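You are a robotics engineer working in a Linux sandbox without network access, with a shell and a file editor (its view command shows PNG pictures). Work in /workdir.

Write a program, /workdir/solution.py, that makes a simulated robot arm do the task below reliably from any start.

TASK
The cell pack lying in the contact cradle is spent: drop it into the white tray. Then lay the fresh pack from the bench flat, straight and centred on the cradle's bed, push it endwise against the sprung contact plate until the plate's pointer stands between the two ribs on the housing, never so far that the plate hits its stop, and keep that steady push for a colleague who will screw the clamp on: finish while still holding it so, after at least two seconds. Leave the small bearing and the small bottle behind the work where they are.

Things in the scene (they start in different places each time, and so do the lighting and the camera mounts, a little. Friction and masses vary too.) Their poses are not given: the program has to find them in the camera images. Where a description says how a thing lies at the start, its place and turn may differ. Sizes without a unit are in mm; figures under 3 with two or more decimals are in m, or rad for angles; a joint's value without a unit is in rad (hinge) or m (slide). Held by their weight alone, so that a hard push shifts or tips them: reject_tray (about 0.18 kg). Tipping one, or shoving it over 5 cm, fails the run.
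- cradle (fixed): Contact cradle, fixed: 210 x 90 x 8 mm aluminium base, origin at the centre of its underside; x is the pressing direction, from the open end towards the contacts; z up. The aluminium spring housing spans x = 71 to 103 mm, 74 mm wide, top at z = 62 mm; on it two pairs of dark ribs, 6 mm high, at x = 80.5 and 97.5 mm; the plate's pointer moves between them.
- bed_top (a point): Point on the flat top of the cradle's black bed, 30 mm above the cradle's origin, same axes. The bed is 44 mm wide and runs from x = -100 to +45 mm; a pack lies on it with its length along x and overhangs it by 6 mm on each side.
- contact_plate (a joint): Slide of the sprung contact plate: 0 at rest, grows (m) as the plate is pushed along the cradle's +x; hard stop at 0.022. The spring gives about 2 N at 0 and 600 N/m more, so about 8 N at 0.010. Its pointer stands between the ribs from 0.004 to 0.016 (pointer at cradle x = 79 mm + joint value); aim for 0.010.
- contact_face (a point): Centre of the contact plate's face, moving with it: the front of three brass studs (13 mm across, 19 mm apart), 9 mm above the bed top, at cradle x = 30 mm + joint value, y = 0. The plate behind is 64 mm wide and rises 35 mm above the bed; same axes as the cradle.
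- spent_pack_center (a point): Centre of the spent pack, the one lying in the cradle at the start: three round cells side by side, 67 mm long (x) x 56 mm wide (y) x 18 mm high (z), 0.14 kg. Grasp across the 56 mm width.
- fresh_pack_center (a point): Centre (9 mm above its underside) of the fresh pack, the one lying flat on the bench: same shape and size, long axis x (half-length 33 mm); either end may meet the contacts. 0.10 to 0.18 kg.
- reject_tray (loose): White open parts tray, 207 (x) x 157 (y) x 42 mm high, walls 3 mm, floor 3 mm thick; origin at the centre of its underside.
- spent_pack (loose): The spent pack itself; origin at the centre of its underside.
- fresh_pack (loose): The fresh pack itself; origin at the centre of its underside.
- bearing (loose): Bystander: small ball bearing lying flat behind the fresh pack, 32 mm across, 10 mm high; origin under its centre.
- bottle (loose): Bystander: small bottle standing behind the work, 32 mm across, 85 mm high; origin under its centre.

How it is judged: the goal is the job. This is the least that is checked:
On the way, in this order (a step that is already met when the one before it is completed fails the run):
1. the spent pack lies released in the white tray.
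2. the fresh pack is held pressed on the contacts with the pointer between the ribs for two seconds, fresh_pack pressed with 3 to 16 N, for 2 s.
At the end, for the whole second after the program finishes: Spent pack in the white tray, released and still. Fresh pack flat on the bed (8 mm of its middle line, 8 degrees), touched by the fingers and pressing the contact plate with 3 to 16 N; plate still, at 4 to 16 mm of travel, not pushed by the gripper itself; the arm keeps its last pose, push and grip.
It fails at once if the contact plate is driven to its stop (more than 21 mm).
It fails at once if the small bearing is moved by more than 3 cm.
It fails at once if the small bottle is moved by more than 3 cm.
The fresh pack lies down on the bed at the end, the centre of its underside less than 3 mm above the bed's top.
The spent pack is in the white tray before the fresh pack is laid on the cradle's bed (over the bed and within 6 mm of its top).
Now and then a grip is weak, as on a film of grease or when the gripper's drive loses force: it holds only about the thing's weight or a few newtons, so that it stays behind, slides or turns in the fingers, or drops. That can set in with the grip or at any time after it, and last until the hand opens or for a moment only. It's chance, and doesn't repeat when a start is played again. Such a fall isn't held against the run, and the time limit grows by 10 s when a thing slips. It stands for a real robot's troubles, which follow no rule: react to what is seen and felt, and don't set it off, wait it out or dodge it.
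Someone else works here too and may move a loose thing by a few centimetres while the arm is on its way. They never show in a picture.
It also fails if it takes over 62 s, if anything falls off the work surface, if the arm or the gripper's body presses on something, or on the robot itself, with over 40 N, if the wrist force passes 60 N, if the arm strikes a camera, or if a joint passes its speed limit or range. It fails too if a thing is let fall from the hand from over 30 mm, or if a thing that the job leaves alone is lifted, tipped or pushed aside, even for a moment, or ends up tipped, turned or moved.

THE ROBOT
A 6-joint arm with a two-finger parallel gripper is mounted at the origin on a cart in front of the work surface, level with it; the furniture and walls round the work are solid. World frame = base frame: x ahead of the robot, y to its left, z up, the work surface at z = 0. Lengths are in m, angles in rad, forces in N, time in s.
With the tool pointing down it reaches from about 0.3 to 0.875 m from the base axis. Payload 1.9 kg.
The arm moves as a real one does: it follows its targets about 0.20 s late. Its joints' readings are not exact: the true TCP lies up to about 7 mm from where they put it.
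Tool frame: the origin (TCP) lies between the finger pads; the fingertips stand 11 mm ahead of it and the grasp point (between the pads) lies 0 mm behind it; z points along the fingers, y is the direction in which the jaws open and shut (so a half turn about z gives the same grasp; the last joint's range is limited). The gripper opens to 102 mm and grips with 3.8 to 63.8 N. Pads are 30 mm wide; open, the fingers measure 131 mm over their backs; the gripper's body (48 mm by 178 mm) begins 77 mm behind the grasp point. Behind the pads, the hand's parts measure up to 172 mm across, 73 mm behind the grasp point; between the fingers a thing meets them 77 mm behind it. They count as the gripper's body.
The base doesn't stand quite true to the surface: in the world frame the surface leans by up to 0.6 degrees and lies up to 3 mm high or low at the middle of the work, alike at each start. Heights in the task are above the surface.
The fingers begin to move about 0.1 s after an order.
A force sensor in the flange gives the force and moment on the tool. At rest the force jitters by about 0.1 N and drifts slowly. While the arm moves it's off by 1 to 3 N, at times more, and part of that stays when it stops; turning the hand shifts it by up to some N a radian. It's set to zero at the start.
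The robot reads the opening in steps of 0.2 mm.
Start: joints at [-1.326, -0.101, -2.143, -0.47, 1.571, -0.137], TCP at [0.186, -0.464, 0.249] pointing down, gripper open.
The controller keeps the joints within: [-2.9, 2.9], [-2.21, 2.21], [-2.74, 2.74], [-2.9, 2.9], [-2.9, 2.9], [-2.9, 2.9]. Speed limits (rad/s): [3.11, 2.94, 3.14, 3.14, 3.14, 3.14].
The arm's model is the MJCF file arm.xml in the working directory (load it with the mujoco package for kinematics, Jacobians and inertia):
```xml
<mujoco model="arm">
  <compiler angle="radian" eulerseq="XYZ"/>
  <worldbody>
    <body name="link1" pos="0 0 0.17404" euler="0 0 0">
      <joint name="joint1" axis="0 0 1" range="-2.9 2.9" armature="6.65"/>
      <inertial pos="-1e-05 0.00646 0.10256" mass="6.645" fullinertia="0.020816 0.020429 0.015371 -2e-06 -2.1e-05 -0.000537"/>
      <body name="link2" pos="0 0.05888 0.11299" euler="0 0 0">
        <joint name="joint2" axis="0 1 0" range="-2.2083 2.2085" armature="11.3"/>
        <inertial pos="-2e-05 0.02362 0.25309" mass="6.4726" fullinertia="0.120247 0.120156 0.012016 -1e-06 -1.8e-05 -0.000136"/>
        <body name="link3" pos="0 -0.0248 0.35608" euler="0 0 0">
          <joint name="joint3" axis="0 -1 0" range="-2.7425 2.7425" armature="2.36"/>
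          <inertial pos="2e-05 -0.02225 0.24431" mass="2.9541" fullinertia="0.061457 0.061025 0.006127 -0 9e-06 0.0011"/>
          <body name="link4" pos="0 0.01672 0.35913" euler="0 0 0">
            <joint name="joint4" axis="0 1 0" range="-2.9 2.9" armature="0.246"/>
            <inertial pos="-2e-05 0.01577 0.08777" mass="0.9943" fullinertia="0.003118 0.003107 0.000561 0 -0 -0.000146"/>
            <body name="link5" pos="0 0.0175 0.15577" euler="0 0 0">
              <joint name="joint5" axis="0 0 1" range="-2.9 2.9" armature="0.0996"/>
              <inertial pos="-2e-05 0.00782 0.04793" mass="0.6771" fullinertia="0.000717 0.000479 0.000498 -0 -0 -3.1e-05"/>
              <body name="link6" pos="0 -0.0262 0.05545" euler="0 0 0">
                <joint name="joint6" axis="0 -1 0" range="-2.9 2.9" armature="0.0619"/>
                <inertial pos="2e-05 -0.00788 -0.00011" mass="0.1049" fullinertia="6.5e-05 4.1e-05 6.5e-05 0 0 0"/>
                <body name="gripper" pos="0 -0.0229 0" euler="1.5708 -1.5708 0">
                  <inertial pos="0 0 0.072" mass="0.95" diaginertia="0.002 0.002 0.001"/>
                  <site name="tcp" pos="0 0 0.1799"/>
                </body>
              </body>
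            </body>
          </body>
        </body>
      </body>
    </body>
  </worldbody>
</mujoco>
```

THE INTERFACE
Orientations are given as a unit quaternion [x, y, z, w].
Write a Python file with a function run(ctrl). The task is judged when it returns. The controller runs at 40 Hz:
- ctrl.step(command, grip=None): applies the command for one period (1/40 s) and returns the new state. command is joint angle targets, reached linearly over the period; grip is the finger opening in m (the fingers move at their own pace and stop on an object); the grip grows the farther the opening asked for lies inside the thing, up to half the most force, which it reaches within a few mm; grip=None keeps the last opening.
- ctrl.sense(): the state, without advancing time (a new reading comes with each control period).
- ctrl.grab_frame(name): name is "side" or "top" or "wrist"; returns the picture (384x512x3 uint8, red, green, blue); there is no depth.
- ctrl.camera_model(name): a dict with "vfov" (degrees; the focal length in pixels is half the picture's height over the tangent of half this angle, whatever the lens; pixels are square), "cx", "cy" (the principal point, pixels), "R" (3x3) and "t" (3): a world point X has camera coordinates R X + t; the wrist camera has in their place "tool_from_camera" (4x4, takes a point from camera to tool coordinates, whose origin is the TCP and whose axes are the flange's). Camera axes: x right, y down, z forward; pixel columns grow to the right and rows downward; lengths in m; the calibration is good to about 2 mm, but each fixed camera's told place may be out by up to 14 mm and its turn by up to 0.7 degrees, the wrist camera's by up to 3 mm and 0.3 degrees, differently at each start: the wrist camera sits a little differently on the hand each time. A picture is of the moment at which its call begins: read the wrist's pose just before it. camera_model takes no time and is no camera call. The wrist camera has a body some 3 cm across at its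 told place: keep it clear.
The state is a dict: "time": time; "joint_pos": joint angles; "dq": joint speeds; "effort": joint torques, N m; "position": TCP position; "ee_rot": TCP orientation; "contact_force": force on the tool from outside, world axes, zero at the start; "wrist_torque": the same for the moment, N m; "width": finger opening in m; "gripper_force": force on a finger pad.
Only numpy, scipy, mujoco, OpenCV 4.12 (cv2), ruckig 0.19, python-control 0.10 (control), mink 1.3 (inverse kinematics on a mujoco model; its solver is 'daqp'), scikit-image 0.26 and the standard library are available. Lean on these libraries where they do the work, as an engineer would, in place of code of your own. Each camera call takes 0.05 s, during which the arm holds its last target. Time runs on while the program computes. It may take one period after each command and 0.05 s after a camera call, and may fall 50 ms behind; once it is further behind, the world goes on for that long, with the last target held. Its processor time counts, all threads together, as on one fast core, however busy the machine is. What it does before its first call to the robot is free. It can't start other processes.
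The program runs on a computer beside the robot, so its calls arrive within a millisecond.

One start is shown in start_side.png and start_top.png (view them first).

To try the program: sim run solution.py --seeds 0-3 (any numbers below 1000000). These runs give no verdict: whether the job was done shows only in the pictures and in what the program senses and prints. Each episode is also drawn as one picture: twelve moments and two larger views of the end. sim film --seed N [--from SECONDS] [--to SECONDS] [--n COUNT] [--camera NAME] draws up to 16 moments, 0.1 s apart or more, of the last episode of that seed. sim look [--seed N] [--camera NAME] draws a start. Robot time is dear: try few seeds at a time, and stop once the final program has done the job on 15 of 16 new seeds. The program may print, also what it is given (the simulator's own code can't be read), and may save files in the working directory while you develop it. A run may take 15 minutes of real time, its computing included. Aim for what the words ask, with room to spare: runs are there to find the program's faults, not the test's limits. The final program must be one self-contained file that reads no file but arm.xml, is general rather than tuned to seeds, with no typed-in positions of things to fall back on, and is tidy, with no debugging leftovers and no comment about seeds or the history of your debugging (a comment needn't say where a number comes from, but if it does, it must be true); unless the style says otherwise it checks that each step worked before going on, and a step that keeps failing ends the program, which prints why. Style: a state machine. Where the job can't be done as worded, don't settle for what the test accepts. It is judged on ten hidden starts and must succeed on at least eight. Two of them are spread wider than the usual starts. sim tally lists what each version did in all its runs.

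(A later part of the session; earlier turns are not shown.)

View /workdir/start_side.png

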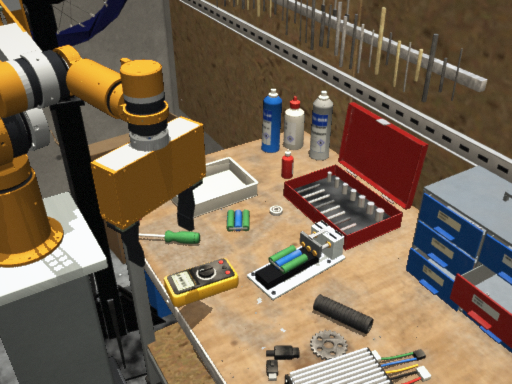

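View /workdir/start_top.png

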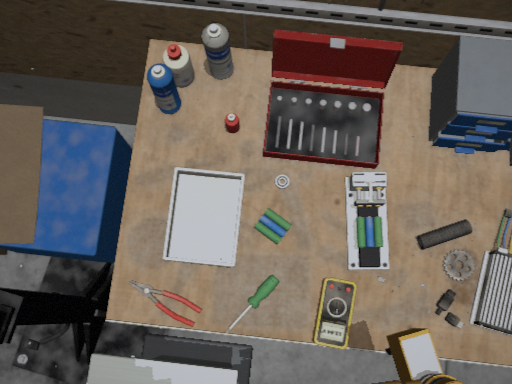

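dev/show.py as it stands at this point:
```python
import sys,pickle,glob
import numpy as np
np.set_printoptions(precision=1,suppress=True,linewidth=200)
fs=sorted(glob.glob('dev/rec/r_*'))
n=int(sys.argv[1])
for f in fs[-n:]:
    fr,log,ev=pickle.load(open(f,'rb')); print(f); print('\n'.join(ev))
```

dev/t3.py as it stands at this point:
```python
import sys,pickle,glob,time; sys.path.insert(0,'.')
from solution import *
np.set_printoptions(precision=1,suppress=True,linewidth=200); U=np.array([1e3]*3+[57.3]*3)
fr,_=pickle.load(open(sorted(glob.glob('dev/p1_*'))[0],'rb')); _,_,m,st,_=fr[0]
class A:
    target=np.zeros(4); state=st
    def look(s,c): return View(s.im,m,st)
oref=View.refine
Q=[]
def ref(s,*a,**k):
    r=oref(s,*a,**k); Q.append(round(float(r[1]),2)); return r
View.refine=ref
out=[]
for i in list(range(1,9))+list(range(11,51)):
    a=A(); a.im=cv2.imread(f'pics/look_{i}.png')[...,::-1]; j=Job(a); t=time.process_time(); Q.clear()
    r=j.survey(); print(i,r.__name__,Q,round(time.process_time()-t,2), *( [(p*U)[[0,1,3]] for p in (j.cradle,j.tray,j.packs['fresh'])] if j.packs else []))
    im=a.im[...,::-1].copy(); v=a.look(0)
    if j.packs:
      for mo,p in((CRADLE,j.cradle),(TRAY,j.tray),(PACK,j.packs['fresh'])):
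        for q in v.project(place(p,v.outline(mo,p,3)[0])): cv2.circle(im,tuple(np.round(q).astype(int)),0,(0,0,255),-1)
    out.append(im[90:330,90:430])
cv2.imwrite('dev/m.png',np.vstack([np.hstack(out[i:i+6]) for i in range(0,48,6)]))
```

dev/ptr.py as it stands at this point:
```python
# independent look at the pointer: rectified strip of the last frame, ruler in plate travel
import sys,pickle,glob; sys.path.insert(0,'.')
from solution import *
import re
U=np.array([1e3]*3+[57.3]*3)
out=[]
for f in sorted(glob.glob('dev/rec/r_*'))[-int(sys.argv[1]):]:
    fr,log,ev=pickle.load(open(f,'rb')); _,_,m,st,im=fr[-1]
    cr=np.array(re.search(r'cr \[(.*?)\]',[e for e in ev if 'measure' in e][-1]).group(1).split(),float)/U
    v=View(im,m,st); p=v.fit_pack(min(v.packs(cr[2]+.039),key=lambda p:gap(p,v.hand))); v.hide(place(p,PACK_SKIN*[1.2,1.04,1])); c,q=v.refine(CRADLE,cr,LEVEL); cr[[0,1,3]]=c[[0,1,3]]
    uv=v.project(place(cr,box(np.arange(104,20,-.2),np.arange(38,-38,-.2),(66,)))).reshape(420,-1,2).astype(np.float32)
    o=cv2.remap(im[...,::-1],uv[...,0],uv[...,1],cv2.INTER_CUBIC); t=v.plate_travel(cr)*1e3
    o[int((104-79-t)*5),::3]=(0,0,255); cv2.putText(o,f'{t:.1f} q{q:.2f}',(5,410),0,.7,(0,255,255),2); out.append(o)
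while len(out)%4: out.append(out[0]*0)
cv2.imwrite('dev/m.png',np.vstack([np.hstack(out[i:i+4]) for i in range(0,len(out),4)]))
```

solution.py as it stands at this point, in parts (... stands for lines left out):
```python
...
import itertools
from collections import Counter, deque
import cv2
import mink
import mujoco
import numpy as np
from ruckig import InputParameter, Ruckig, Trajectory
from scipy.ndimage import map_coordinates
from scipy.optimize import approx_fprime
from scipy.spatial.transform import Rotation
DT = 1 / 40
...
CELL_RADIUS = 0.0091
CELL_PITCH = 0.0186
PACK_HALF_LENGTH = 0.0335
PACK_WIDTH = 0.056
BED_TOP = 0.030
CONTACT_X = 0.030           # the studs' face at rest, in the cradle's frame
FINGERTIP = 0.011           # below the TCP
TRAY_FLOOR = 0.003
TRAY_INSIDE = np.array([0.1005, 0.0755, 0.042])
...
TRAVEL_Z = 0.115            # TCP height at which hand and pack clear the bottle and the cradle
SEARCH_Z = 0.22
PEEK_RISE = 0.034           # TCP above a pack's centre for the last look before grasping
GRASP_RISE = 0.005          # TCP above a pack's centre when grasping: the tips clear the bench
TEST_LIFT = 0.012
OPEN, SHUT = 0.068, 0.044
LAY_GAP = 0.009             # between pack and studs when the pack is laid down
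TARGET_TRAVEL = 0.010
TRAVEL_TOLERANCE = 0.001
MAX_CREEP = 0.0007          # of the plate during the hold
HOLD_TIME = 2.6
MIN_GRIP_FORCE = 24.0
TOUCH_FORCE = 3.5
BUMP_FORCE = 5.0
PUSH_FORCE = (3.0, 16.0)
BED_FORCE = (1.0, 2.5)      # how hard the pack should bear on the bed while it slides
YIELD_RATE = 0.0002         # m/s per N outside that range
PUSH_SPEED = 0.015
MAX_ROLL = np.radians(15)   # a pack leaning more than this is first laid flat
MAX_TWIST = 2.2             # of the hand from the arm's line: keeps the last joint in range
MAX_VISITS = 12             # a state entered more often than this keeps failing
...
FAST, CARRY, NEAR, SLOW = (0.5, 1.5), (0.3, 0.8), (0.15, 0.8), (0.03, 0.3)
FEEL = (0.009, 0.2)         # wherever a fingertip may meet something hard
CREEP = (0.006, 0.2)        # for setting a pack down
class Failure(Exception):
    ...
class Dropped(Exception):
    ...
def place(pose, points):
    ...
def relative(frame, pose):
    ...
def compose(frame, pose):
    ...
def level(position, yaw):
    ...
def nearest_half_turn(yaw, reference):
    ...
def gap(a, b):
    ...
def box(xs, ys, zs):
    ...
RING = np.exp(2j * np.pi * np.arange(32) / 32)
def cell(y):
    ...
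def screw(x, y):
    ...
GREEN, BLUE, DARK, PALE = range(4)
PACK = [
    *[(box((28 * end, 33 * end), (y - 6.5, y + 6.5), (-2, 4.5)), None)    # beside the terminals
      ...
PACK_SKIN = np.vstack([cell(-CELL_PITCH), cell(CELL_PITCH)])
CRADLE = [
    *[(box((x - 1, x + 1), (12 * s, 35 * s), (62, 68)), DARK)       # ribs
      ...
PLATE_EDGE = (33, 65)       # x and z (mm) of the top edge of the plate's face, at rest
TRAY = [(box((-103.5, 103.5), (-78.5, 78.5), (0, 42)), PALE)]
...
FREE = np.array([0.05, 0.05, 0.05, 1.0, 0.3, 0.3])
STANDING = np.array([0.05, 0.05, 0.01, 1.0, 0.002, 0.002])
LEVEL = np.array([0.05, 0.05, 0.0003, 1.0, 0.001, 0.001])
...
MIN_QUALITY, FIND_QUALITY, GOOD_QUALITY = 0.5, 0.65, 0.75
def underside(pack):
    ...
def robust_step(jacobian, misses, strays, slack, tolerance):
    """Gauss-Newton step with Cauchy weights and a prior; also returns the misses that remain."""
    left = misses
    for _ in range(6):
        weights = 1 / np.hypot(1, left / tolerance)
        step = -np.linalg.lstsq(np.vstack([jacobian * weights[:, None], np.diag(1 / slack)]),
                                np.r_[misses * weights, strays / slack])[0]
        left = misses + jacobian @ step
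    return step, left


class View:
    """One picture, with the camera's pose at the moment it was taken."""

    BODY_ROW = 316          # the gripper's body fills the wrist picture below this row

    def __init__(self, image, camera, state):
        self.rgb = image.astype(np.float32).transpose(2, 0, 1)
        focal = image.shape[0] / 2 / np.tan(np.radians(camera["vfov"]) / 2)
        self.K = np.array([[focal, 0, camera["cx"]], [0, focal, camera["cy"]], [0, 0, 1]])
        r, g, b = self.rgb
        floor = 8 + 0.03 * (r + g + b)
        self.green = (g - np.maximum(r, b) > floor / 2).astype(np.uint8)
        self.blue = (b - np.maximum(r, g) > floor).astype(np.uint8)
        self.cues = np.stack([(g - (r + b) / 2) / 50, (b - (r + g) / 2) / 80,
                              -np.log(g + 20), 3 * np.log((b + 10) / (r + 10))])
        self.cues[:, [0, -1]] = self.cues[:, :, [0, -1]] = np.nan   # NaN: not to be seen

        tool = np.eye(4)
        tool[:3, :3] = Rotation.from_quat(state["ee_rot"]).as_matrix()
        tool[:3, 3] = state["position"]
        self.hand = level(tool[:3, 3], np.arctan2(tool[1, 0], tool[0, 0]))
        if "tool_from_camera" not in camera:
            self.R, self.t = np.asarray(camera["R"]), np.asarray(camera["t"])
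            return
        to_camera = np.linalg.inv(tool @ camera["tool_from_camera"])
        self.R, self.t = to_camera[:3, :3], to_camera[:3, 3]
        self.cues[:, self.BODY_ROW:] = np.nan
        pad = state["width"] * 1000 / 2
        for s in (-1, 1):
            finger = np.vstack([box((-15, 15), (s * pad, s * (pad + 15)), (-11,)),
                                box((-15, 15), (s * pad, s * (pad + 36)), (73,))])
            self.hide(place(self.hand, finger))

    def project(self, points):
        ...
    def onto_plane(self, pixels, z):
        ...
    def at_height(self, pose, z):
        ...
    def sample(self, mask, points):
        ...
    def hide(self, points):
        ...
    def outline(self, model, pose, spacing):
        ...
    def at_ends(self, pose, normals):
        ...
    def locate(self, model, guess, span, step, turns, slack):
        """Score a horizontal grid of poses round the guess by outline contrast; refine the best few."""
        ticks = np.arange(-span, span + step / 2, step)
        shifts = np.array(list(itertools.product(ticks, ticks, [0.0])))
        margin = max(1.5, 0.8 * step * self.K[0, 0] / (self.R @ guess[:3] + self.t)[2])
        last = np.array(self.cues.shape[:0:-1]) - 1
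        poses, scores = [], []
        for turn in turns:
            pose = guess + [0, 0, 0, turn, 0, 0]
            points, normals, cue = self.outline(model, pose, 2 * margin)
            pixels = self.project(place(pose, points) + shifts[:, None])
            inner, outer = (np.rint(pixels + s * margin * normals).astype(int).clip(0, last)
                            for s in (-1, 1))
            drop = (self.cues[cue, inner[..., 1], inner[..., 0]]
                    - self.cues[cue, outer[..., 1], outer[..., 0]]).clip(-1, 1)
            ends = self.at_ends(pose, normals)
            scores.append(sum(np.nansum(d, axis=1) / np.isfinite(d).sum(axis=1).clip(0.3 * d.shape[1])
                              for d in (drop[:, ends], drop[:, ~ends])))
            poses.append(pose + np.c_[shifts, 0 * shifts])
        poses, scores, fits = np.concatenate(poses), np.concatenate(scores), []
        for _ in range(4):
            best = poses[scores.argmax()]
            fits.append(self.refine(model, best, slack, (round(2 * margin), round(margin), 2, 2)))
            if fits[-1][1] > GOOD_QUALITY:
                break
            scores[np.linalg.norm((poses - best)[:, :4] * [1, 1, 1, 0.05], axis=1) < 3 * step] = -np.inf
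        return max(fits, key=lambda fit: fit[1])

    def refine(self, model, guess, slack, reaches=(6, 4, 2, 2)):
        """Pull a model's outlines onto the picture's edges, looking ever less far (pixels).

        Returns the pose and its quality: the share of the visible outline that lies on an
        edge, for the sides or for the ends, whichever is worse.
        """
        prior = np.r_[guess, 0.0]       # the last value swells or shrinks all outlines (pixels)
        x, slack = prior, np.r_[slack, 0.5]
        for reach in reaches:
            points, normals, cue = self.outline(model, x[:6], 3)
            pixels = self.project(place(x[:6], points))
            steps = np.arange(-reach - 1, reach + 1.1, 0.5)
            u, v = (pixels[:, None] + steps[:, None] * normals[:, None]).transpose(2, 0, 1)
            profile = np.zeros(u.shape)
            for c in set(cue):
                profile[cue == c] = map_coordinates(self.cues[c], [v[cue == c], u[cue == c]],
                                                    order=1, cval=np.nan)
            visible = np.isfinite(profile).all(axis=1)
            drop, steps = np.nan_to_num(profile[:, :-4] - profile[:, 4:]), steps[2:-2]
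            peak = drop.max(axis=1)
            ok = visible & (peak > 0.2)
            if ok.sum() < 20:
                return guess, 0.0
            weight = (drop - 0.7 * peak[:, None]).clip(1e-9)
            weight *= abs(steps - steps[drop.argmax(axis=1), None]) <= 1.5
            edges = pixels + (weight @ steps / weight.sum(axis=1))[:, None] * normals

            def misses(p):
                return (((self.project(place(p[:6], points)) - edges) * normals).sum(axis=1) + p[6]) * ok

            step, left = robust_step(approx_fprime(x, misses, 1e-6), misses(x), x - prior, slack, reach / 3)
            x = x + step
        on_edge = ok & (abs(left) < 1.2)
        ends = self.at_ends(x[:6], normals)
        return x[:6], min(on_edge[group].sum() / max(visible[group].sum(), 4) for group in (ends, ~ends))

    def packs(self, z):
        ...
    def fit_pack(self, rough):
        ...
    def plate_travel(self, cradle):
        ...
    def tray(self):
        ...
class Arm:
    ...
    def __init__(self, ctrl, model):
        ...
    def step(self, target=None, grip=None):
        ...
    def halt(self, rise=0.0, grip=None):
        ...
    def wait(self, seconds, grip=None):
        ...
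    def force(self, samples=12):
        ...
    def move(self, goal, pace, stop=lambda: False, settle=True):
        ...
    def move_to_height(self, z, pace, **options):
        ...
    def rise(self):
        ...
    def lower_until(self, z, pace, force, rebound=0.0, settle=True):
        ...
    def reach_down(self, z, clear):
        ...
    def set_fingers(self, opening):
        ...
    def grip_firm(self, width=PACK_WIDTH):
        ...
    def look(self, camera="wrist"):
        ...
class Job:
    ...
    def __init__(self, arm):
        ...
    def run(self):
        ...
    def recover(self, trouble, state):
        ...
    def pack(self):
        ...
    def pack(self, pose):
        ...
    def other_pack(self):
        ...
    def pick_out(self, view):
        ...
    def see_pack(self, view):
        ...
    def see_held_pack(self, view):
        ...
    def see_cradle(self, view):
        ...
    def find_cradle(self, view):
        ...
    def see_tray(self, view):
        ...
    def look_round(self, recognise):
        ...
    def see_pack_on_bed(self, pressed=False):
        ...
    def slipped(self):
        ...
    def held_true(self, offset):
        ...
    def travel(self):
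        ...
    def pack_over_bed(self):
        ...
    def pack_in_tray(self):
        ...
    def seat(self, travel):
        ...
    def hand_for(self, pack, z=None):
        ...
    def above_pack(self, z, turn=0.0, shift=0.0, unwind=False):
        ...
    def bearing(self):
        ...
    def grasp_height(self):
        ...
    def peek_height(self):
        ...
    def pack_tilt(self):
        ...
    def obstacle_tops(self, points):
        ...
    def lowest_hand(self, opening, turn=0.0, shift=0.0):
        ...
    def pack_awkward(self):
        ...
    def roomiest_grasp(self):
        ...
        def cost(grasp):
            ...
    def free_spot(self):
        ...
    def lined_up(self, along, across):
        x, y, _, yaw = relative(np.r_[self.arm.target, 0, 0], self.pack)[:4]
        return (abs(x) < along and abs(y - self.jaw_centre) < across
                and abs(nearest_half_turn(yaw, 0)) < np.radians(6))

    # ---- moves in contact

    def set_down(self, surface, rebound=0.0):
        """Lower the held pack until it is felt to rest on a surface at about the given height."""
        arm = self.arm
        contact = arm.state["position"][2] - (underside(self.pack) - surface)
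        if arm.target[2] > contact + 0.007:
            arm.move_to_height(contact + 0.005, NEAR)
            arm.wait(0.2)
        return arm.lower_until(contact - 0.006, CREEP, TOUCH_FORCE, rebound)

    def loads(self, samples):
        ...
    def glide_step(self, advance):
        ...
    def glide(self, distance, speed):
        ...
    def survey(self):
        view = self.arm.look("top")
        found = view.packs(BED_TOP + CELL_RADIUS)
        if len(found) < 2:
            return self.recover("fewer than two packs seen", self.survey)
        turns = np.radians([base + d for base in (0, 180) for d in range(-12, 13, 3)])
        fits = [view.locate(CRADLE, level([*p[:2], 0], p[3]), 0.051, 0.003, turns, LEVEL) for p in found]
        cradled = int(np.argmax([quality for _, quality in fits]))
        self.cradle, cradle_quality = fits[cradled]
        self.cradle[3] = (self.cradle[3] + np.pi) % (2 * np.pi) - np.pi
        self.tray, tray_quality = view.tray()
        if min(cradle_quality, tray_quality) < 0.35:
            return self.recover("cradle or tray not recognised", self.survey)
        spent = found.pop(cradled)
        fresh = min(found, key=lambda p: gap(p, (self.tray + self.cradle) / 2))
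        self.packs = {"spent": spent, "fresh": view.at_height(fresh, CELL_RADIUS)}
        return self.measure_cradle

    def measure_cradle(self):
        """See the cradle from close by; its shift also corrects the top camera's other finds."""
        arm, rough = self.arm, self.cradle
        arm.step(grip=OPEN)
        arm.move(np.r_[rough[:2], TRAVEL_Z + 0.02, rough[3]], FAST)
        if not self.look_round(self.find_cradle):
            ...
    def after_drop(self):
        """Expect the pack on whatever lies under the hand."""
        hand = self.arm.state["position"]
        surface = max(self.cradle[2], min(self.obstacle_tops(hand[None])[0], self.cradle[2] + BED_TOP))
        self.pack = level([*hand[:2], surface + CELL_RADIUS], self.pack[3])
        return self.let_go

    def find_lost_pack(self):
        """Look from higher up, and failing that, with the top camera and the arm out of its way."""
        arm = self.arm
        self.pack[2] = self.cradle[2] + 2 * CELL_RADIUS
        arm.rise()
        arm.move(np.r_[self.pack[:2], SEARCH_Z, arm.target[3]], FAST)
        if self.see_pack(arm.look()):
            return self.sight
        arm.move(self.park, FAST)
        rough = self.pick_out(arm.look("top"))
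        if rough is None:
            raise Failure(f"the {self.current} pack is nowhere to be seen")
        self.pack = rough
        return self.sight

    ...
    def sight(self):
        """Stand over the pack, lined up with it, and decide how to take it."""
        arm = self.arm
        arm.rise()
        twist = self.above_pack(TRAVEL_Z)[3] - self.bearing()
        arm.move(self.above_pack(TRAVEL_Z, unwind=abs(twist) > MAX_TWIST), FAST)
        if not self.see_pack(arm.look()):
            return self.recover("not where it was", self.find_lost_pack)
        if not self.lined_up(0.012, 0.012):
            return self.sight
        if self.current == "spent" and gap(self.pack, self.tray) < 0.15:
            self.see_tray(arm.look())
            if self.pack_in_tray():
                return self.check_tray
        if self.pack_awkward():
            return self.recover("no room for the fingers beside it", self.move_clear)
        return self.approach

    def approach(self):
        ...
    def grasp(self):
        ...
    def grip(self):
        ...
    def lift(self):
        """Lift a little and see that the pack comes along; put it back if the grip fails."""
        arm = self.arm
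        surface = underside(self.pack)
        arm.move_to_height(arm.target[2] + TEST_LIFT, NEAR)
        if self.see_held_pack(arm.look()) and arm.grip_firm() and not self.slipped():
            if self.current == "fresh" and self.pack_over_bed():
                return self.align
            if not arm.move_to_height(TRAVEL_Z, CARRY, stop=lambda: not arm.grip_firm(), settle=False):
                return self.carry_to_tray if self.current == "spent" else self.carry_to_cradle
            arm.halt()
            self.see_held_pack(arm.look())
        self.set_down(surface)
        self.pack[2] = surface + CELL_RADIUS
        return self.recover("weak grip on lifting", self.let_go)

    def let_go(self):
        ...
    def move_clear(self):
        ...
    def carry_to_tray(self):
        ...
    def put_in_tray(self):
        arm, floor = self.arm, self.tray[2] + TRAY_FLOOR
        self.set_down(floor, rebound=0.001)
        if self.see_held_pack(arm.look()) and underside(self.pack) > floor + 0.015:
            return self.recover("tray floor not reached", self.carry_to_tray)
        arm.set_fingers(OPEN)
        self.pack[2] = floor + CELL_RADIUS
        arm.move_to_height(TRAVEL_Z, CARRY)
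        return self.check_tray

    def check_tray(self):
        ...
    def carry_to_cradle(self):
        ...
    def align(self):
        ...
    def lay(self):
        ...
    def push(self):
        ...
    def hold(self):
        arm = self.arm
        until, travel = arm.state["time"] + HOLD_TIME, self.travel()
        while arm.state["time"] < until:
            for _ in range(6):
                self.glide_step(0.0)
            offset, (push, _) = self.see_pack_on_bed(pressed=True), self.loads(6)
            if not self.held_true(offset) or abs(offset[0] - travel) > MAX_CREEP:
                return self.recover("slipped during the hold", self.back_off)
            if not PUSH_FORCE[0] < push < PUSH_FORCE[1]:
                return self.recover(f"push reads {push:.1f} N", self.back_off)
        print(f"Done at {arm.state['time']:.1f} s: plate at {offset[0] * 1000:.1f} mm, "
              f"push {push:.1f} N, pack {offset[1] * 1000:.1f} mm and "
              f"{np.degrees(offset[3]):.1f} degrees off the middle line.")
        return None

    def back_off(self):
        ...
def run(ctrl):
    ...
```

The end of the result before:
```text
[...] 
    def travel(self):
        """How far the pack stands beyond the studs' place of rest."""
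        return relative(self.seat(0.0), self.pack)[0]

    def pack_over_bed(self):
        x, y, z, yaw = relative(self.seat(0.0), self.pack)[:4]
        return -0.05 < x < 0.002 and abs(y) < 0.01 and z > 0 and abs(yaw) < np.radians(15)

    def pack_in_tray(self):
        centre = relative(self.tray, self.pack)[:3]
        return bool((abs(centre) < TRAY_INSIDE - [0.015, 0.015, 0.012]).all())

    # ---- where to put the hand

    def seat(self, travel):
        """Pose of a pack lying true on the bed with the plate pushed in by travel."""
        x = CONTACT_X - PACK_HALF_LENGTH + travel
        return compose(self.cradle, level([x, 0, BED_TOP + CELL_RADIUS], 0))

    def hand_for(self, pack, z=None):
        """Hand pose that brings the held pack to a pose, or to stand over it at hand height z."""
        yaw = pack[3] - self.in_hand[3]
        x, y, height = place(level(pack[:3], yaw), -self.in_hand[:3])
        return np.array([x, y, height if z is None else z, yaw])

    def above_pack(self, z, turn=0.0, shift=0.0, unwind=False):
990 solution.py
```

```bash
cd /workdir; sed -i "s/# the gripper's body fills the wrist picture below this row/# the gripper's body may hide the wrist picture below this row/" solution.py; python -m pyflakes solution.py 2>&1 | head; python - <<'E'
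import re
s=open('/workdir/solution.py').read()
defs=set(re.findall(r'def (\w+)',s))|set(re.findall(r'self\.(\w+)(?:, self\.\w+)* = ',s))|{'t','tray','BODY_ROW'}
print(set(re.findall(r'(?:self|arm|view)\.(\w+)',s))-defs)
print([n for n in re.findall(r'def (\w+)',s)+re.findall(r'\b([A-Z_]{4,})\b',s) if len(re.findall(r'\b'+n+r'\b',s))<2])
E
sim run solution.py --seeds 1000-1003; sim run solution.py --seeds 1004-1007
```

```text
{'xml'}
['MORPH_OPEN', 'RETR_EXTERNAL', 'CHAIN_APPROX_SIMPLE']
seed 1000: ran (33.82 s, 0.97 s of it while the program computed)
  peaks (forces smoothed over 0.04 s; joint_speed as a share of its limit): {'wrist_N': 9.44, 'joint_speed': 0.6}; upsets: ['reject_tray was moved 30 mm at 8.7 s']
  printed:
    Done at 32.5 s: plate at 9.6 mm, push 8.9 N, pack 1.0 mm and 0.0 degrees off the middle line.
seed 1001: ran (39.73 s, 1.03 s of it while the program computed)
  peaks (forces smoothed over 0.04 s; joint_speed as a share of its limit): {'wrist_N': 26.07, 'joint_speed': 0.6}; upsets: ['reject_tray was moved 31 mm at 9.9 s']
  printed:
    25.4 s, fresh pack: weak grip on lifting -> let_go
    Done at 38.4 s: plate at 9.6 mm, push 7.7 N, pack 1.1 mm and 0.0 degrees off the middle line.
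seed 1002: ran (32.37 s, 0.94 s of it while the program computed)
  peaks (forces smoothed over 0.04 s; joint_speed as a share of its limit): {'wrist_N': 12.44, 'joint_speed': 0.45}
  printed:
    Done at 31.0 s: plate at 9.2 mm, push 9.6 N, pack -0.0 mm and 0.0 degrees off the middle line.
seed 1003: ran (44.85 s, 2.3 s of it while the program computed)
  peaks (forces smoothed over 0.04 s; joint_speed as a share of its limit): {'wrist_N': 11.12, 'joint_speed': 0.55}; upsets: ['reject_tray was moved 34 mm at 9.3 s']
  printed:
    30.8 s, fresh pack: weak grip on lifting -> let_go
    Done at 43.5 s: plate at 9.2 mm, push 9.6 N, pack 0.3 mm and 0.1 degrees off the middle line.
seed 1000 drawn, picture: /workdir/pics/film_29_1000.png
seed 1001 drawn, picture: /workdir/pics/film_29_1001.png
seed 1002 drawn, picture: /workdir/pics/film_29_1002.png
seed 1003 drawn, picture: /workdir/pics/film_29_1003.png
4 run
seed 1004: ran (34.53 s, 1.03 s of it while the program computed)
  peaks (forces smoothed over 0.04 s; joint_speed as a share of its limit): {'wrist_N': 11.83, 'joint_speed': 0.46}; upsets: ['reject_tray was moved 32 mm at 1.5 s']
  printed:
    Done at 33.2 s: plate at 9.2 mm, push 9.6 N, pack 0.2 mm and -0.0 degrees off the middle line.
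seed 1005: ran (33.83 s, 0.96 s of it while the program computed)
  peaks (forces smoothed over 0.04 s; joint_speed as a share of its limit): {'wrist_N': 11.58, 'joint_speed': 0.59}
  printed:
    Done at 32.5 s: plate at 9.7 mm, push 7.1 N, pack 1.1 mm and 0.0 degrees off the middle line.
seed 1006: ran (33.98 s, 1.02 s of it while the program computed)
  peaks (forces smoothed over 0.04 s; joint_speed as a share of its limit): {'wrist_N': 9.98, 'joint_speed': 0.56}; upsets: ['reject_tray was moved 27 mm at 8.8 s']
  printed:
    Done at 32.6 s: plate at 9.7 mm, push 8.9 N, pack 0.0 mm and -0.0 degrees off the middle line.
seed 1007: ran (33.91 s, 1.03 s of it while the program computed)
  peaks (forces smoothed over 0.04 s; joint_speed as a share of its limit): {'wrist_N': 11.59, 'joint_speed': 0.49}; upsets: ['reject_tray was moved 19 mm at 8.7 s']
  printed:
    Done at 32.6 s: plate at 9.7 mm, push 9.9 N, pack 1.2 mm and -0.1 degrees off the middle line.
seed 1004 drawn, picture: /workdir/pics/film_33_1004.png
seed 1005 drawn, picture: /workdir/pics/film_33_1005.png
seed 1006 drawn, picture: /workdir/pics/film_33_1006.png
seed 1007 drawn, picture: /workdir/pics/film_33_1007.png
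4 run
```

```bash
cd /workdir; sim film --seed 1001 --from 21.5 --to 26 --n 12 --camera wrist; sim film --seed 1003 --from 15 --to 31 --n 16 --camera wrist
```

```text
picture: /workdir/pics/part_0_1001.png
picture: /workdir/pics/part_1_1003.png
```

View /workdir/pics/part_0_1001.png

View /workdir/pics/part_1_1003.png

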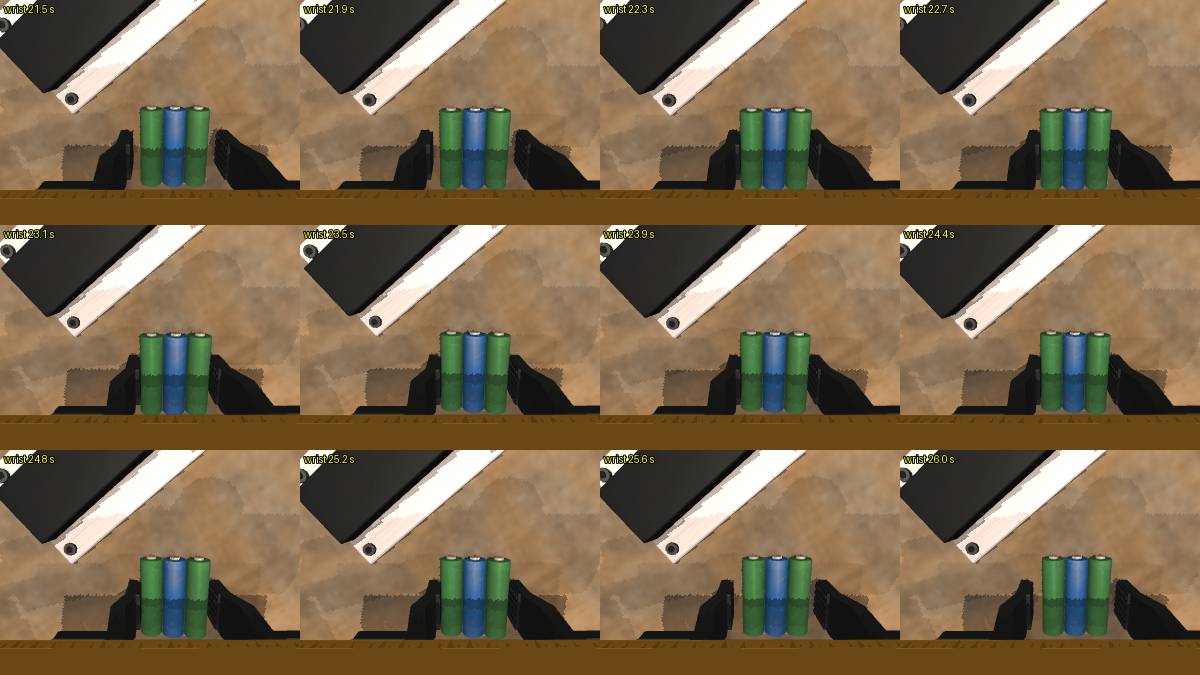

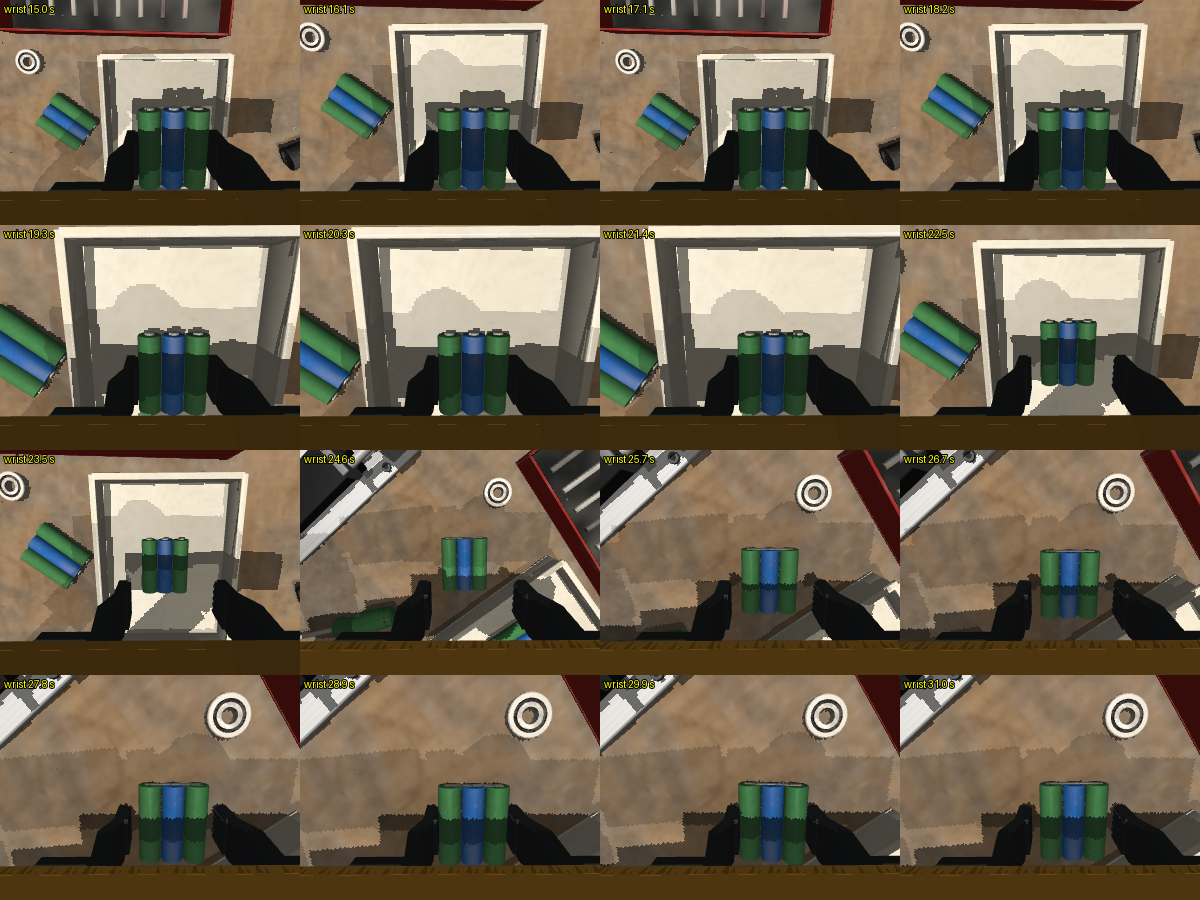

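```bash
cd /workdir; cat > dev/fD.py <<'E'
def _FAULT(job,name,rec):
    if name=='put_in_tray': raise Failure('test over')
E
python dev/mk.py dev/fD.py >/dev/null; sim run dev/run.py --seeds 1003; python dev/show.py 1 | cut -c1-230 | tail -3; cat > dev/t10.py <<'E'
import pickle,glob,cv2,numpy as np,sys,re,time
sys.path.insert(0,'.')
from solution import *
np.set_printoptions(precision=1,suppress=True,linewidth=200); U=np.array([1e3]*3+[57.3]*3)
fr,log,ev=pickle.load(open(sorted(glob.glob('dev/rec/r_*'))[-1],'rb'))
tr=np.array(re.search(r'tray \[(.*?)\]',ev[-1]).group(1).split(),float)/U
o=[]
for _,_,m,st,im in [x for x in fr if x[0]=='carry_to_tray']:
    v=View(im,m,st); P=v.packs(st['position'][2]-.005); r=min(P,key=lambda p:gap(p,v.hand)); r[3]=nearest_half_turn(r[3],v.hand[3])
    p,q=v.refine(PACK,r,FREE,(8,5,3,2)); v.hide(place(p,PACK_SKIN*[1.2,1.04,1]))
    t,qt=v.locate(TRAY,tr,0.07,0.005,np.radians(range(-20,21,4)),STANDING); print(len(P),relative(v.hand,p)*U,round(q,2),t*U,round(qt,2),v.refine(TRAY,tr,STANDING)[1])
    c=cv2.cvtColor(np.nan_to_num((v.cues[3]+2)*100).clip(0,255).astype(np.uint8),cv2.COLOR_GRAY2BGR)
    o.append(cv2.resize(np.hstack([im[...,::-1],c]),None,fx=1.5,fy=1.5))
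cv2.imwrite('dev/m.png',np.vstack(o[:2]))
E
python dev/t10.py
```

View /workdir/dev/m.png

```text
seed 1003: ran (21.12 s, 1.62 s of it while the program computed)
  peaks (forces smoothed over 0.04 s; joint_speed as a share of its limit): {'wrist_N': 5.3, 'joint_speed': 0.39}; upsets: ['reject_tray was moved 34 mm at 14.9 s']
  printed:
    7.8 s, spent pack: left the fingers -> after_drop
    10.6 s, spent pack: left the fingers -> after_drop
    Stopped: test over
    /workdir/dev/rec/r_1799225127136.pkl
seed 1003 drawn, picture: /workdir/pics/film_34_1003.png
1 run
16.2 carry_to_tray pack [ 520.7 -384.5  111.6    1.8   -1.6    3.9] hand [ 0.6 -1.5 -3.6 -0.1 -1.6  3.9] w 54.8 gf 32 cr [445.7 -47.6   1.    2.7   0.    0. ] tray [ 503.  -356.1    2.9    1.6   -0.     0. ]
18.6 carry_to_tray pack [ 532.1 -355.2  140.1    1.4    0.9    0.4] hand [ 0.4 -1.5 -4.2 -0.3  0.9  0.4] w 54.8 gf 32 cr [445.7 -47.6   1.    2.7   0.    0. ] tray [ 503.2 -355.9    3.     1.6   -0.     0. ]
19.6 carry_to_tray pack [ 503.9 -356.   111.     1.8   -0.1   -0.5] hand [ 0.4 -1.6 -4.7 -0.1 -0.1 -0.5] w 54.8 gf 32 cr [445.7 -47.6   1.    2.7   0.    0. ] tray [ 503.  -356.1    3.1    1.6   -0.    -0. ]
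1 [-1.  -1.5 -4.6 -0.2  0.1 -0.2] 0.64 [ 518.6 -354.6    1.7    0.2   -0.1    0. ] 0.43 0.95
1 [-0.9 -1.5 -4.5 -0.1  0.   0.1] 0.67 [ 516.3 -355.6    3.2    1.5   -0.     0. ] 0.41 0.9565217391304348
1 [-0.9 -1.5 -4.1 -0.2  0.5  1. ] 0.64 [ 503.2 -355.9    3.1    1.6   -0.     0. ] 0.95 0.95
1 [-0.9 -1.5 -4.6 -0.1 -0.2  0.3] 0.64 [ 516.5 -355.6    3.1    1.5    0.     0. ] 0.37 0.956989247311828
```

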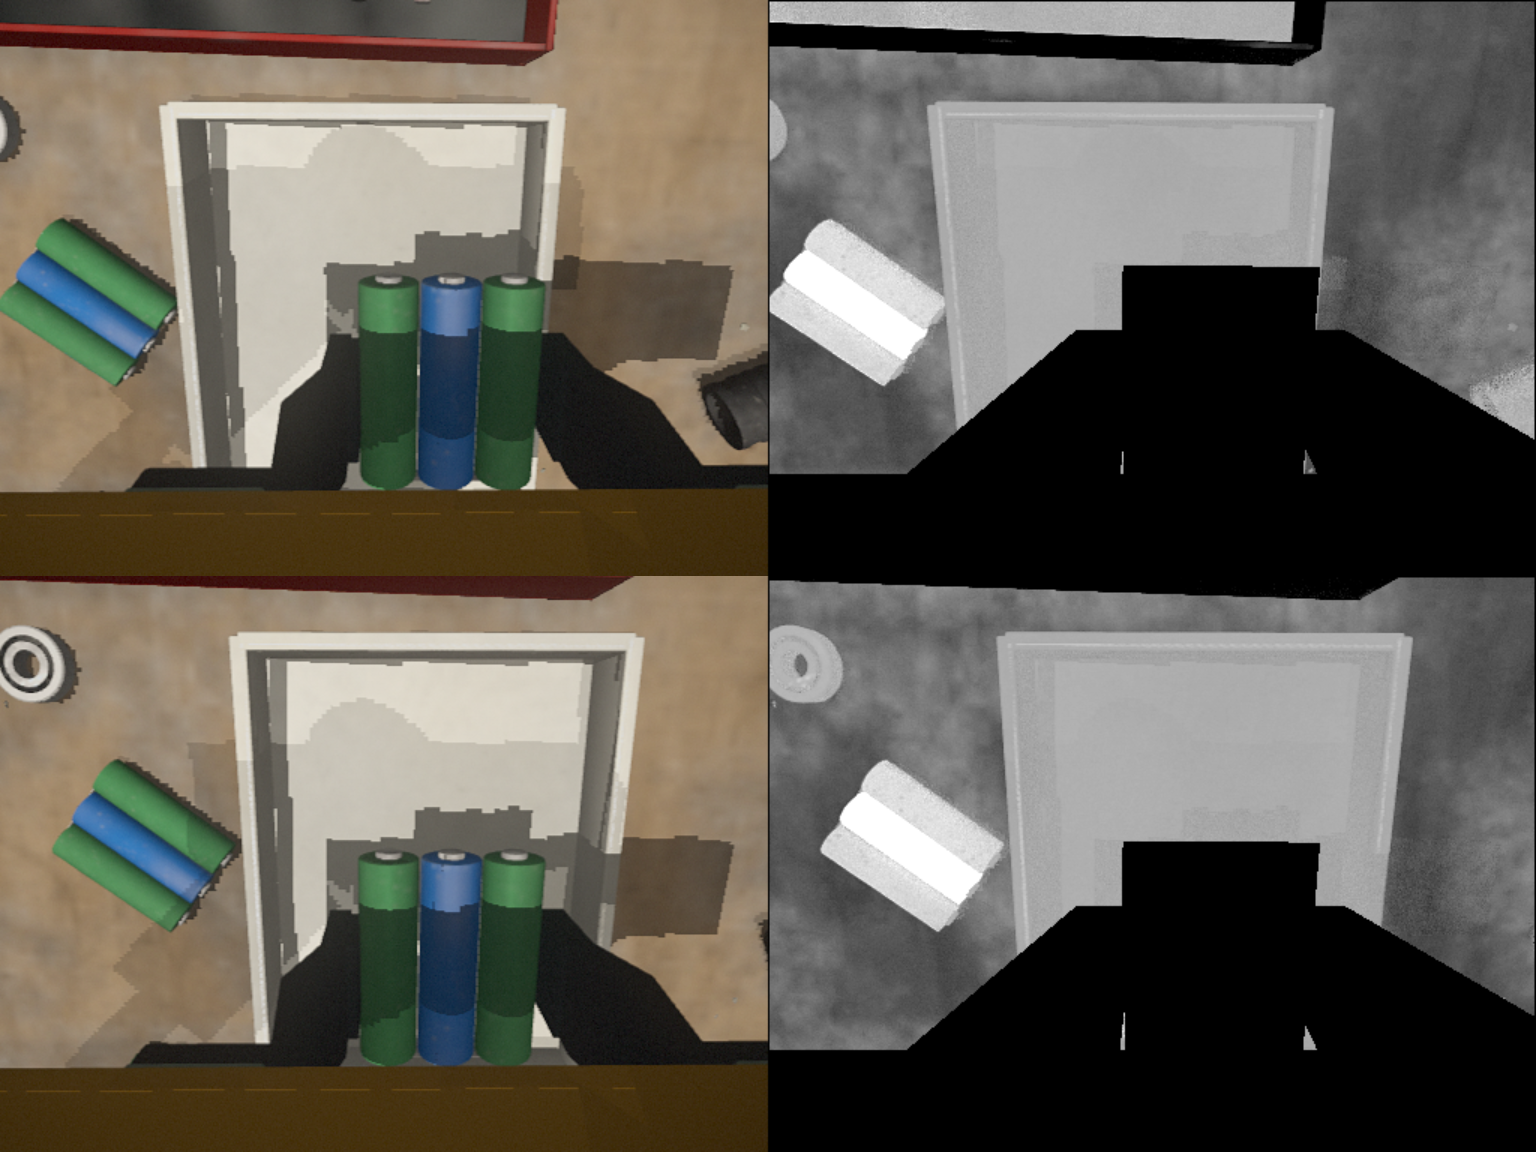

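```bash
cd /workdir; cat > dev/t11.py <<'E'
import pickle,glob,cv2,numpy as np,sys,re,time
sys.path.insert(0,'.')
src=open('solution.py').read().replace("        ends = self.at_ends(x[:6], normals)\n","        ends = self.at_ends(x[:6], normals); self.dbg=(pixels,edges,visible,ok,on_edge,ends,peak)\n")
exec(src)
np.set_printoptions(precision=1,suppress=True,linewidth=200); U=np.array([1e3]*3+[57.3]*3)
fr,log,ev=pickle.load(open(sorted(glob.glob('dev/rec/r_*'))[-1],'rb'))
o=[]
for tag,_,m,st,im in fr[2:]:
    v=View(im,m,st); P=v.packs(st['position'][2]-.005 if st['width']>.05 and st['width']<.06 else .04); r=min(P,key=lambda p:gap(p,v.hand)); r[3]=nearest_half_turn(r[3],v.hand[3])
    p,q=v.refine(PACK,r,FREE,(8,5,3,2)); px,e,vis,ok,on,ends,peak=v.dbg
    print(tag,(relative(v.hand,r)*U)[:3],relative(v.hand,p)*U,round(q,2),[(int(vis[g].sum()),int(ok[g].sum()),int(on[g].sum())) for g in(ends,~ends)])
    if tag=='carry_to_tray':
        a=cv2.resize(im[170:330,225:375,::-1],None,fx=6,fy=6,interpolation=cv2.INTER_CUBIC)
        for q,vi,k in zip(px,vis,on):
            if vi: cv2.circle(a,tuple(np.round((q-[225,170])*6+2.5).astype(int)),2,(0,255,255) if k else (0,0,255),-1)
        o.append(a)
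cv2.imwrite('dev/m.png',o[0])
E
python dev/t11.py
```

View /workdir/dev/m.png

```text
sight [ -0.    0.  -75.6] [ -0.7  -0.3 -74.8   0.2  -2.    0.1] 1.0 [(32, 32, 32), (158, 158, 158)]
approach [  0.5   0.2 -36.7] [ -0.7  -0.1 -35.8   0.1  -2.4  -0.3] 0.92 [(38, 38, 35), (181, 181, 181)]
grasp [ 2.   0.1 -5.9] [-0.7 -0.3 -4.7 -0.1 -0.5 -0. ] 0.7 [(10, 10, 7), (210, 210, 210)]
grip [ 1.8 -1.1 -5. ] [-0.8 -1.5 -4.3  0.4 -0.1 -0.5] 0.7 [(10, 10, 7), (157, 157, 156)]
let_go [  2.1  -1.9 -18. ] [  0.8  -2.1 -16.8   0.4  -0.7  -0.1] 1.0 [(41, 41, 41), (201, 201, 201)]
grasp [ 1.  -1.3 -6.4] [-0.1 -1.6 -5.1 -0.  -0.3 -0.2] 1.0 [(10, 10, 10), (210, 210, 210)]
grip [ 1.3 -1.1 -5. ] [-0.3 -1.5 -4.8 -0.1  0.4 -0.6] 1.0 [(11, 11, 11), (158, 158, 158)]
let_go [  1.1  -2.  -17.9] [ -0.4  -2.1 -16.9   0.5  -1.8  -0.4] 0.77 [(26, 26, 20), (194, 194, 193)]
grasp [ 2.  -1.3 -6. ] [-0.8 -1.7 -4.8 -0.2 -0.2 -0.1] 0.73 [(11, 11, 8), (210, 210, 208)]
grip [ 1.8 -1.1 -5. ] [-1.1 -1.5 -4.3 -0.1  0.2 -0.4] 0.7 [(10, 10, 7), (158, 158, 157)]
lift [ 1.7 -1.1 -5. ] [-1.1 -1.5 -4.2 -0.2  0.3 -0.5] 0.73 [(11, 11, 8), (155, 155, 154)]
carry_to_tray [ 1.8 -1.1 -5. ] [-1.  -1.5 -4.6 -0.2  0.1 -0.2] 0.64 [(11, 11, 7), (156, 156, 156)]
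carry_to_tray [ 1.8 -1.1 -5. ] [-0.9 -1.5 -4.5 -0.1  0.   0.1] 0.67 [(12, 12, 8), (159, 159, 158)]
carry_to_tray [ 1.8 -1.2 -5. ] [-0.9 -1.5 -4.1 -0.2  0.5  1. ] 0.64 [(11, 11, 7), (158, 158, 158)]
carry_to_tray [ 1.8 -1.1 -5. ] [-0.9 -1.5 -4.6 -0.1 -0.2  0.3] 0.64 [(11, 11, 7), (157, 157, 157)]
```

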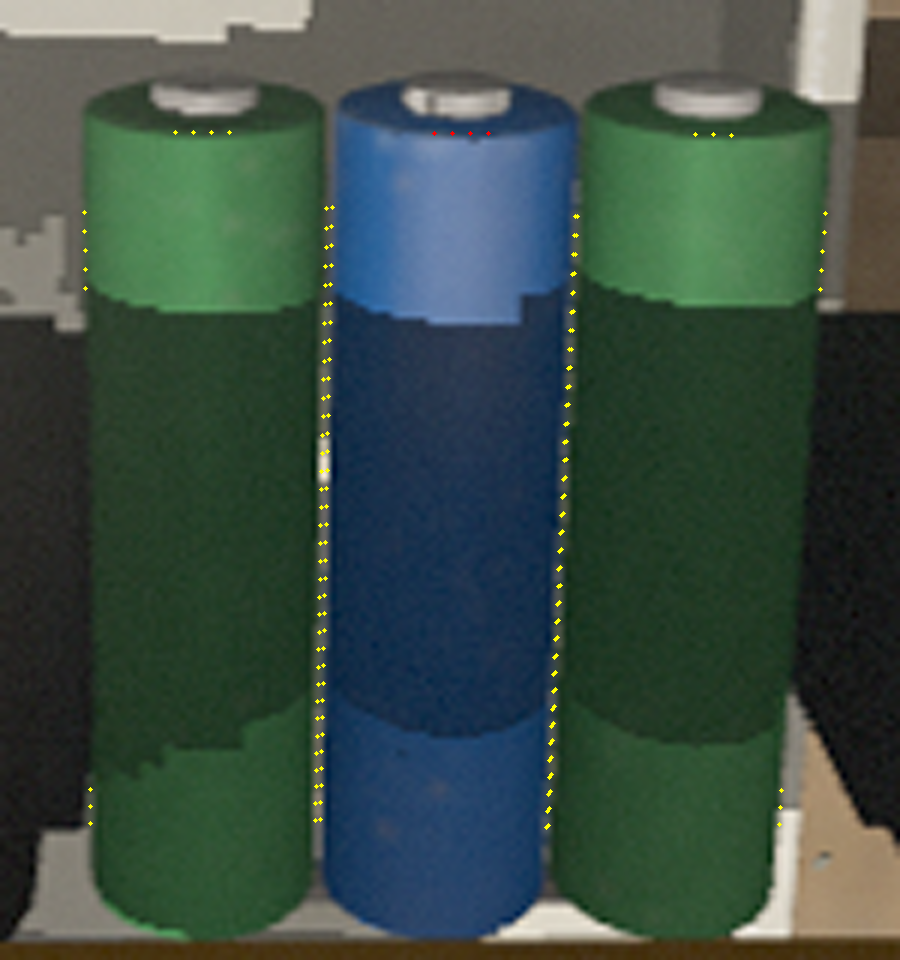

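```bash
cd /workdir; cp solution.py dev/v7.py; python - <<'E'
s=open('solution.py').read()
def rep(a,b):
    global s
    assert s.count(a)==1,(s.count(a),a); s=s.replace(a,b)
rep("np.stack([(g - (r + b) / 2) / 50, (b - (r + g) / 2) / 80,","np.stack([(2 * g - r - b) / (g + 40), (2 * b - r - g) / (b + 40),")
rep("outer[..., 0]]).clip(-1, 1)","outer[..., 0]]).clip(-0.4, 0.4)")
rep("        for _ in range(4):\n            best = poses","        for _ in range(6):\n            best = poses")
rep("    def set_down(self, surface, rebound=0.0):","    def set_down(self, surface, rebound=0.0, lowest=-np.inf):")
rep("arm.lower_until(contact - 0.006, CREEP","arm.lower_until(max(contact - 0.006, lowest), CREEP")
rep('''        surface = underside(self.pack)
        arm.move_to_height(arm.target[2] + TEST_LIFT, NEAR)''','''        start, surface = arm.target[2], underside(self.pack)
        arm.move_to_height(start + TEST_LIFT, NEAR)''')
rep("        self.set_down(surface)\n","        self.set_down(surface, lowest=start)\n")
open('solution.py','w').write(s)
E
cat > dev/t12.py <<'E'
import pickle,glob,cv2,numpy as np,sys,re,importlib
sys.path[:0]=['.','dev']
S=importlib.import_module(sys.argv[1]); globals().update(vars(S))
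np.set_printoptions(precision=2,suppress=True,linewidth=200); U=np.array([1e3]*3+[57.3]*3)
rng=np.random.default_rng(0); Q={}; Z={}; X=[]; T=[]; C=[]
for f in sorted(glob.glob('dev/rec/r_*'))[2:]:
    fr,log,ev=pickle.load(open(f,'rb'))
    cr=np.array(re.search(r'cr \[(.*?)\]',[e for e in ev if 'measure' in e][-1]).group(1).split(),float)/U
    nh=0; prev=None
    for i,(tag,n,m,st,im) in enumerate(fr):
        if n!='wrist' or tag in('let_go','find_lost_pack'): continue
        if tag=='hold':
            nh+=1
            if nh>2: continue
        v=View(im,m,st); held=.05<st['width']<.06; on=gap(st['position'],cr)<.045
        z=st['position'][2]-.005 if held else cr[2]+(.039 if on else .009)
        P=v.packs(z)
        if not P: print('none',f,tag); continue
        r=min(P,key=lambda p:gap(p,v.hand)); r[3]=nearest_half_turn(r[3],v.hand[3])
        p,q=v.refine(PACK,r,FREE,(8,5,3,2)); Q.setdefault(tag,[]).append(q); h=relative(v.hand,p)
        if on and tag in('measure_cradle','approach','grasp','lay','hold'): Z.setdefault(tag,[]).append(relative(cr,p)[[2,4,5]]*U[[2,4,5]])
        if tag=='grip': prev=h
        if tag in('carry_to_tray','lay') and prev is not None: X.append((h-prev)*U)
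        v.hide(place(p,PACK_SKIN*[1.2,1.04,1]))
        if tag in('carry_to_tray','check_tray'):
            T.append([v.locate(TRAY,level([*st['position'][:2],.003],v.hand[3])+rng.uniform(-1,1,6)*[.015,.015,.003,.05,0,0],0.07,0.005,np.radians(range(-20,21,4)),STANDING)[1] for _ in range(2)])
        if tag=='measure_cradle':
            C.append([v.locate(CRADLE,cr*[1,1,0,1,0,0]+rng.uniform(-1,1,6)*[.03,.03,0,.03,0,0],0.042,0.003,np.radians(range(-4,5,2)),STANDING)[1] for _ in range(3)])
for k in Q: print(k,len(Q[k]),np.sort(Q[k])[:6])
for k in Z: print(k,np.mean(Z[k],0),np.std(Z[k],0),np.min(Z[k],0),np.max(Z[k],0))
print('in-hand change',np.percentile(np.abs(X),[50,90],axis=0)); print('tray',np.sort(np.ravel(T))[:16]); print('cradle',np.sort(np.ravel(C))[:6])
E
export OMP_NUM_THREADS=1; (python dev/t12.py v7 > dev/a.txt & python dev/t12.py solution > dev/b.txt & python dev/t3.py > dev/c.txt; wait); cat dev/a.txt; echo; cat dev/b.txt; grep -c measure_cradle dev/c.txt; awk -F'[][]' '{n=split($2,a,", "); print a[n]}' dev/c.txt | sort | head -4
```

```text
measure_cradle 27 [1. 1. 1. 1. 1. 1.]
sight 47 [0.95 0.98 0.99 1.   1.   1.  ]
approach 44 [0.86 0.86 0.89 0.89 0.92 0.92]
grasp 54 [0.67 0.7  0.73 0.73 0.73 0.88]
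grip 53 [0.42 0.64 0.67 0.7  0.7  0.91]
test_lift 38 [0.9  0.92 0.99 1.   1.   1.  ]
carry_to_tray 34 [0.45 0.55 0.58 0.58 0.6  0.64]
check_tray 19 [0.99 1.   1.   1.   1.   1.  ]
carry_to_cradle 18 [0.8  0.82 0.92 1.   1.   1.  ]
align 21 [0.67 0.73 1.   1.   1.   1.  ]
lay 21 [0.73 0.82 1.   1.   1.   1.  ]
push 41 [0.98 0.98 0.99 0.99 1.   1.  ]
hold 34 [0.98 0.99 1.   1.   1.   1.  ]
lift 14 [0.67 0.67 0.73 0.91 1.   1.  ]
put_in_tray 4 [0.64 0.64 0.67 1.  ]
measure_cradle [38.66 -0.16  0.08] [0.65 0.55 0.33] [36.45 -1.61 -0.67] [39.79  1.3   0.95]
approach [39.16 -0.61 -0.05] [0.61 0.65 0.17] [36.89 -2.39 -0.39] [40.19  0.25  0.28]
grasp [39.45 -0.14 -0.33] [0.55 0.28 0.27] [37.24 -0.78 -0.87] [40.49  0.74  0.3 ]
lay [40.03  0.88 -0.81] [0.24 0.36 0.54] [39.22  0.3  -1.77] [40.44  1.73  0.03]
hold [40.02  0.23 -0.66] [0.33 0.75 0.45] [39.24 -2.57 -1.42] [40.85  1.38  0.47]
in-hand change [[0.28 0.03 0.24 0.1  0.84 0.5 ]
 [1.07 0.07 0.71 0.2  1.79 1.22]]
tray [0.32 0.5  0.53 0.53 0.55 0.55 0.56 0.56 0.56 0.8  0.87 0.94 0.94 0.95 0.95 0.95]
cradle [0.89 0.9  0.9  0.9  0.9  0.9 ]

measure_cradle 27 [1. 1. 1. 1. 1. 1.]
sight 47 [0.93 0.95 1.   1.   1.   1.  ]
approach 44 [0.95 0.96 0.99 1.   1.   1.  ]
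grasp 54 [1. 1. 1. 1. 1. 1.]
grip 53 [0.98 0.98 0.98 0.99 0.99 0.99]
test_lift 38 [0.97 0.97 0.98 0.99 0.99 0.99]
carry_to_tray 34 [1. 1. 1. 1. 1. 1.]
check_tray 19 [0.99 1.   1.   1.   1.   1.  ]
carry_to_cradle 18 [0.99 1.   1.   1.   1.   1.  ]
align 21 [0.98 0.99 0.99 0.99 0.99 1.  ]
lay 21 [0.97 0.99 0.99 0.99 0.99 1.  ]
push 41 [0.93 0.96 0.96 0.97 0.99 0.99]
hold 34 [0.94 0.98 0.99 0.99 0.99 1.  ]
lift 14 [0.99 1.   1.   1.   1.   1.  ]
put_in_tray 4 [1. 1. 1. 1.]
measure_cradle [38.23  0.31  0.25] [0.69 0.49 0.53] [35.96 -0.68 -1.3 ] [39.32  1.77  1.43]
approach [38.79 -0.16  0.06] [0.61 0.33 0.22] [36.64 -1.04 -0.31] [39.73  0.51  0.47]
grasp [39.14 -0.3  -0.28] [0.55 0.26 0.25] [36.9  -0.86 -0.73] [40.18  0.59  0.22]
lay [40.21  1.28 -0.99] [0.33 0.6  0.77] [39.17  0.32 -2.55] [40.63  2.4   0.06]
hold [40.22  0.4  -0.85] [0.4  1.06 0.61] [39.05 -4.06 -1.81] [41.01  2.09  0.29]
in-hand change [[0.42 0.03 0.22 0.11 0.88 0.54]
 [0.6  0.06 0.55 0.24 2.08 1.67]]
tray [0.5  0.5  0.53 0.53 0.55 0.55 0.56 0.56 0.56 0.8  0.94 0.94 0.95 0.95 0.95 0.95]
cradle [0.89 0.9  0.9  0.9  0.9  0.9 ]
48
0.38
0.76
0.82
0.84
```

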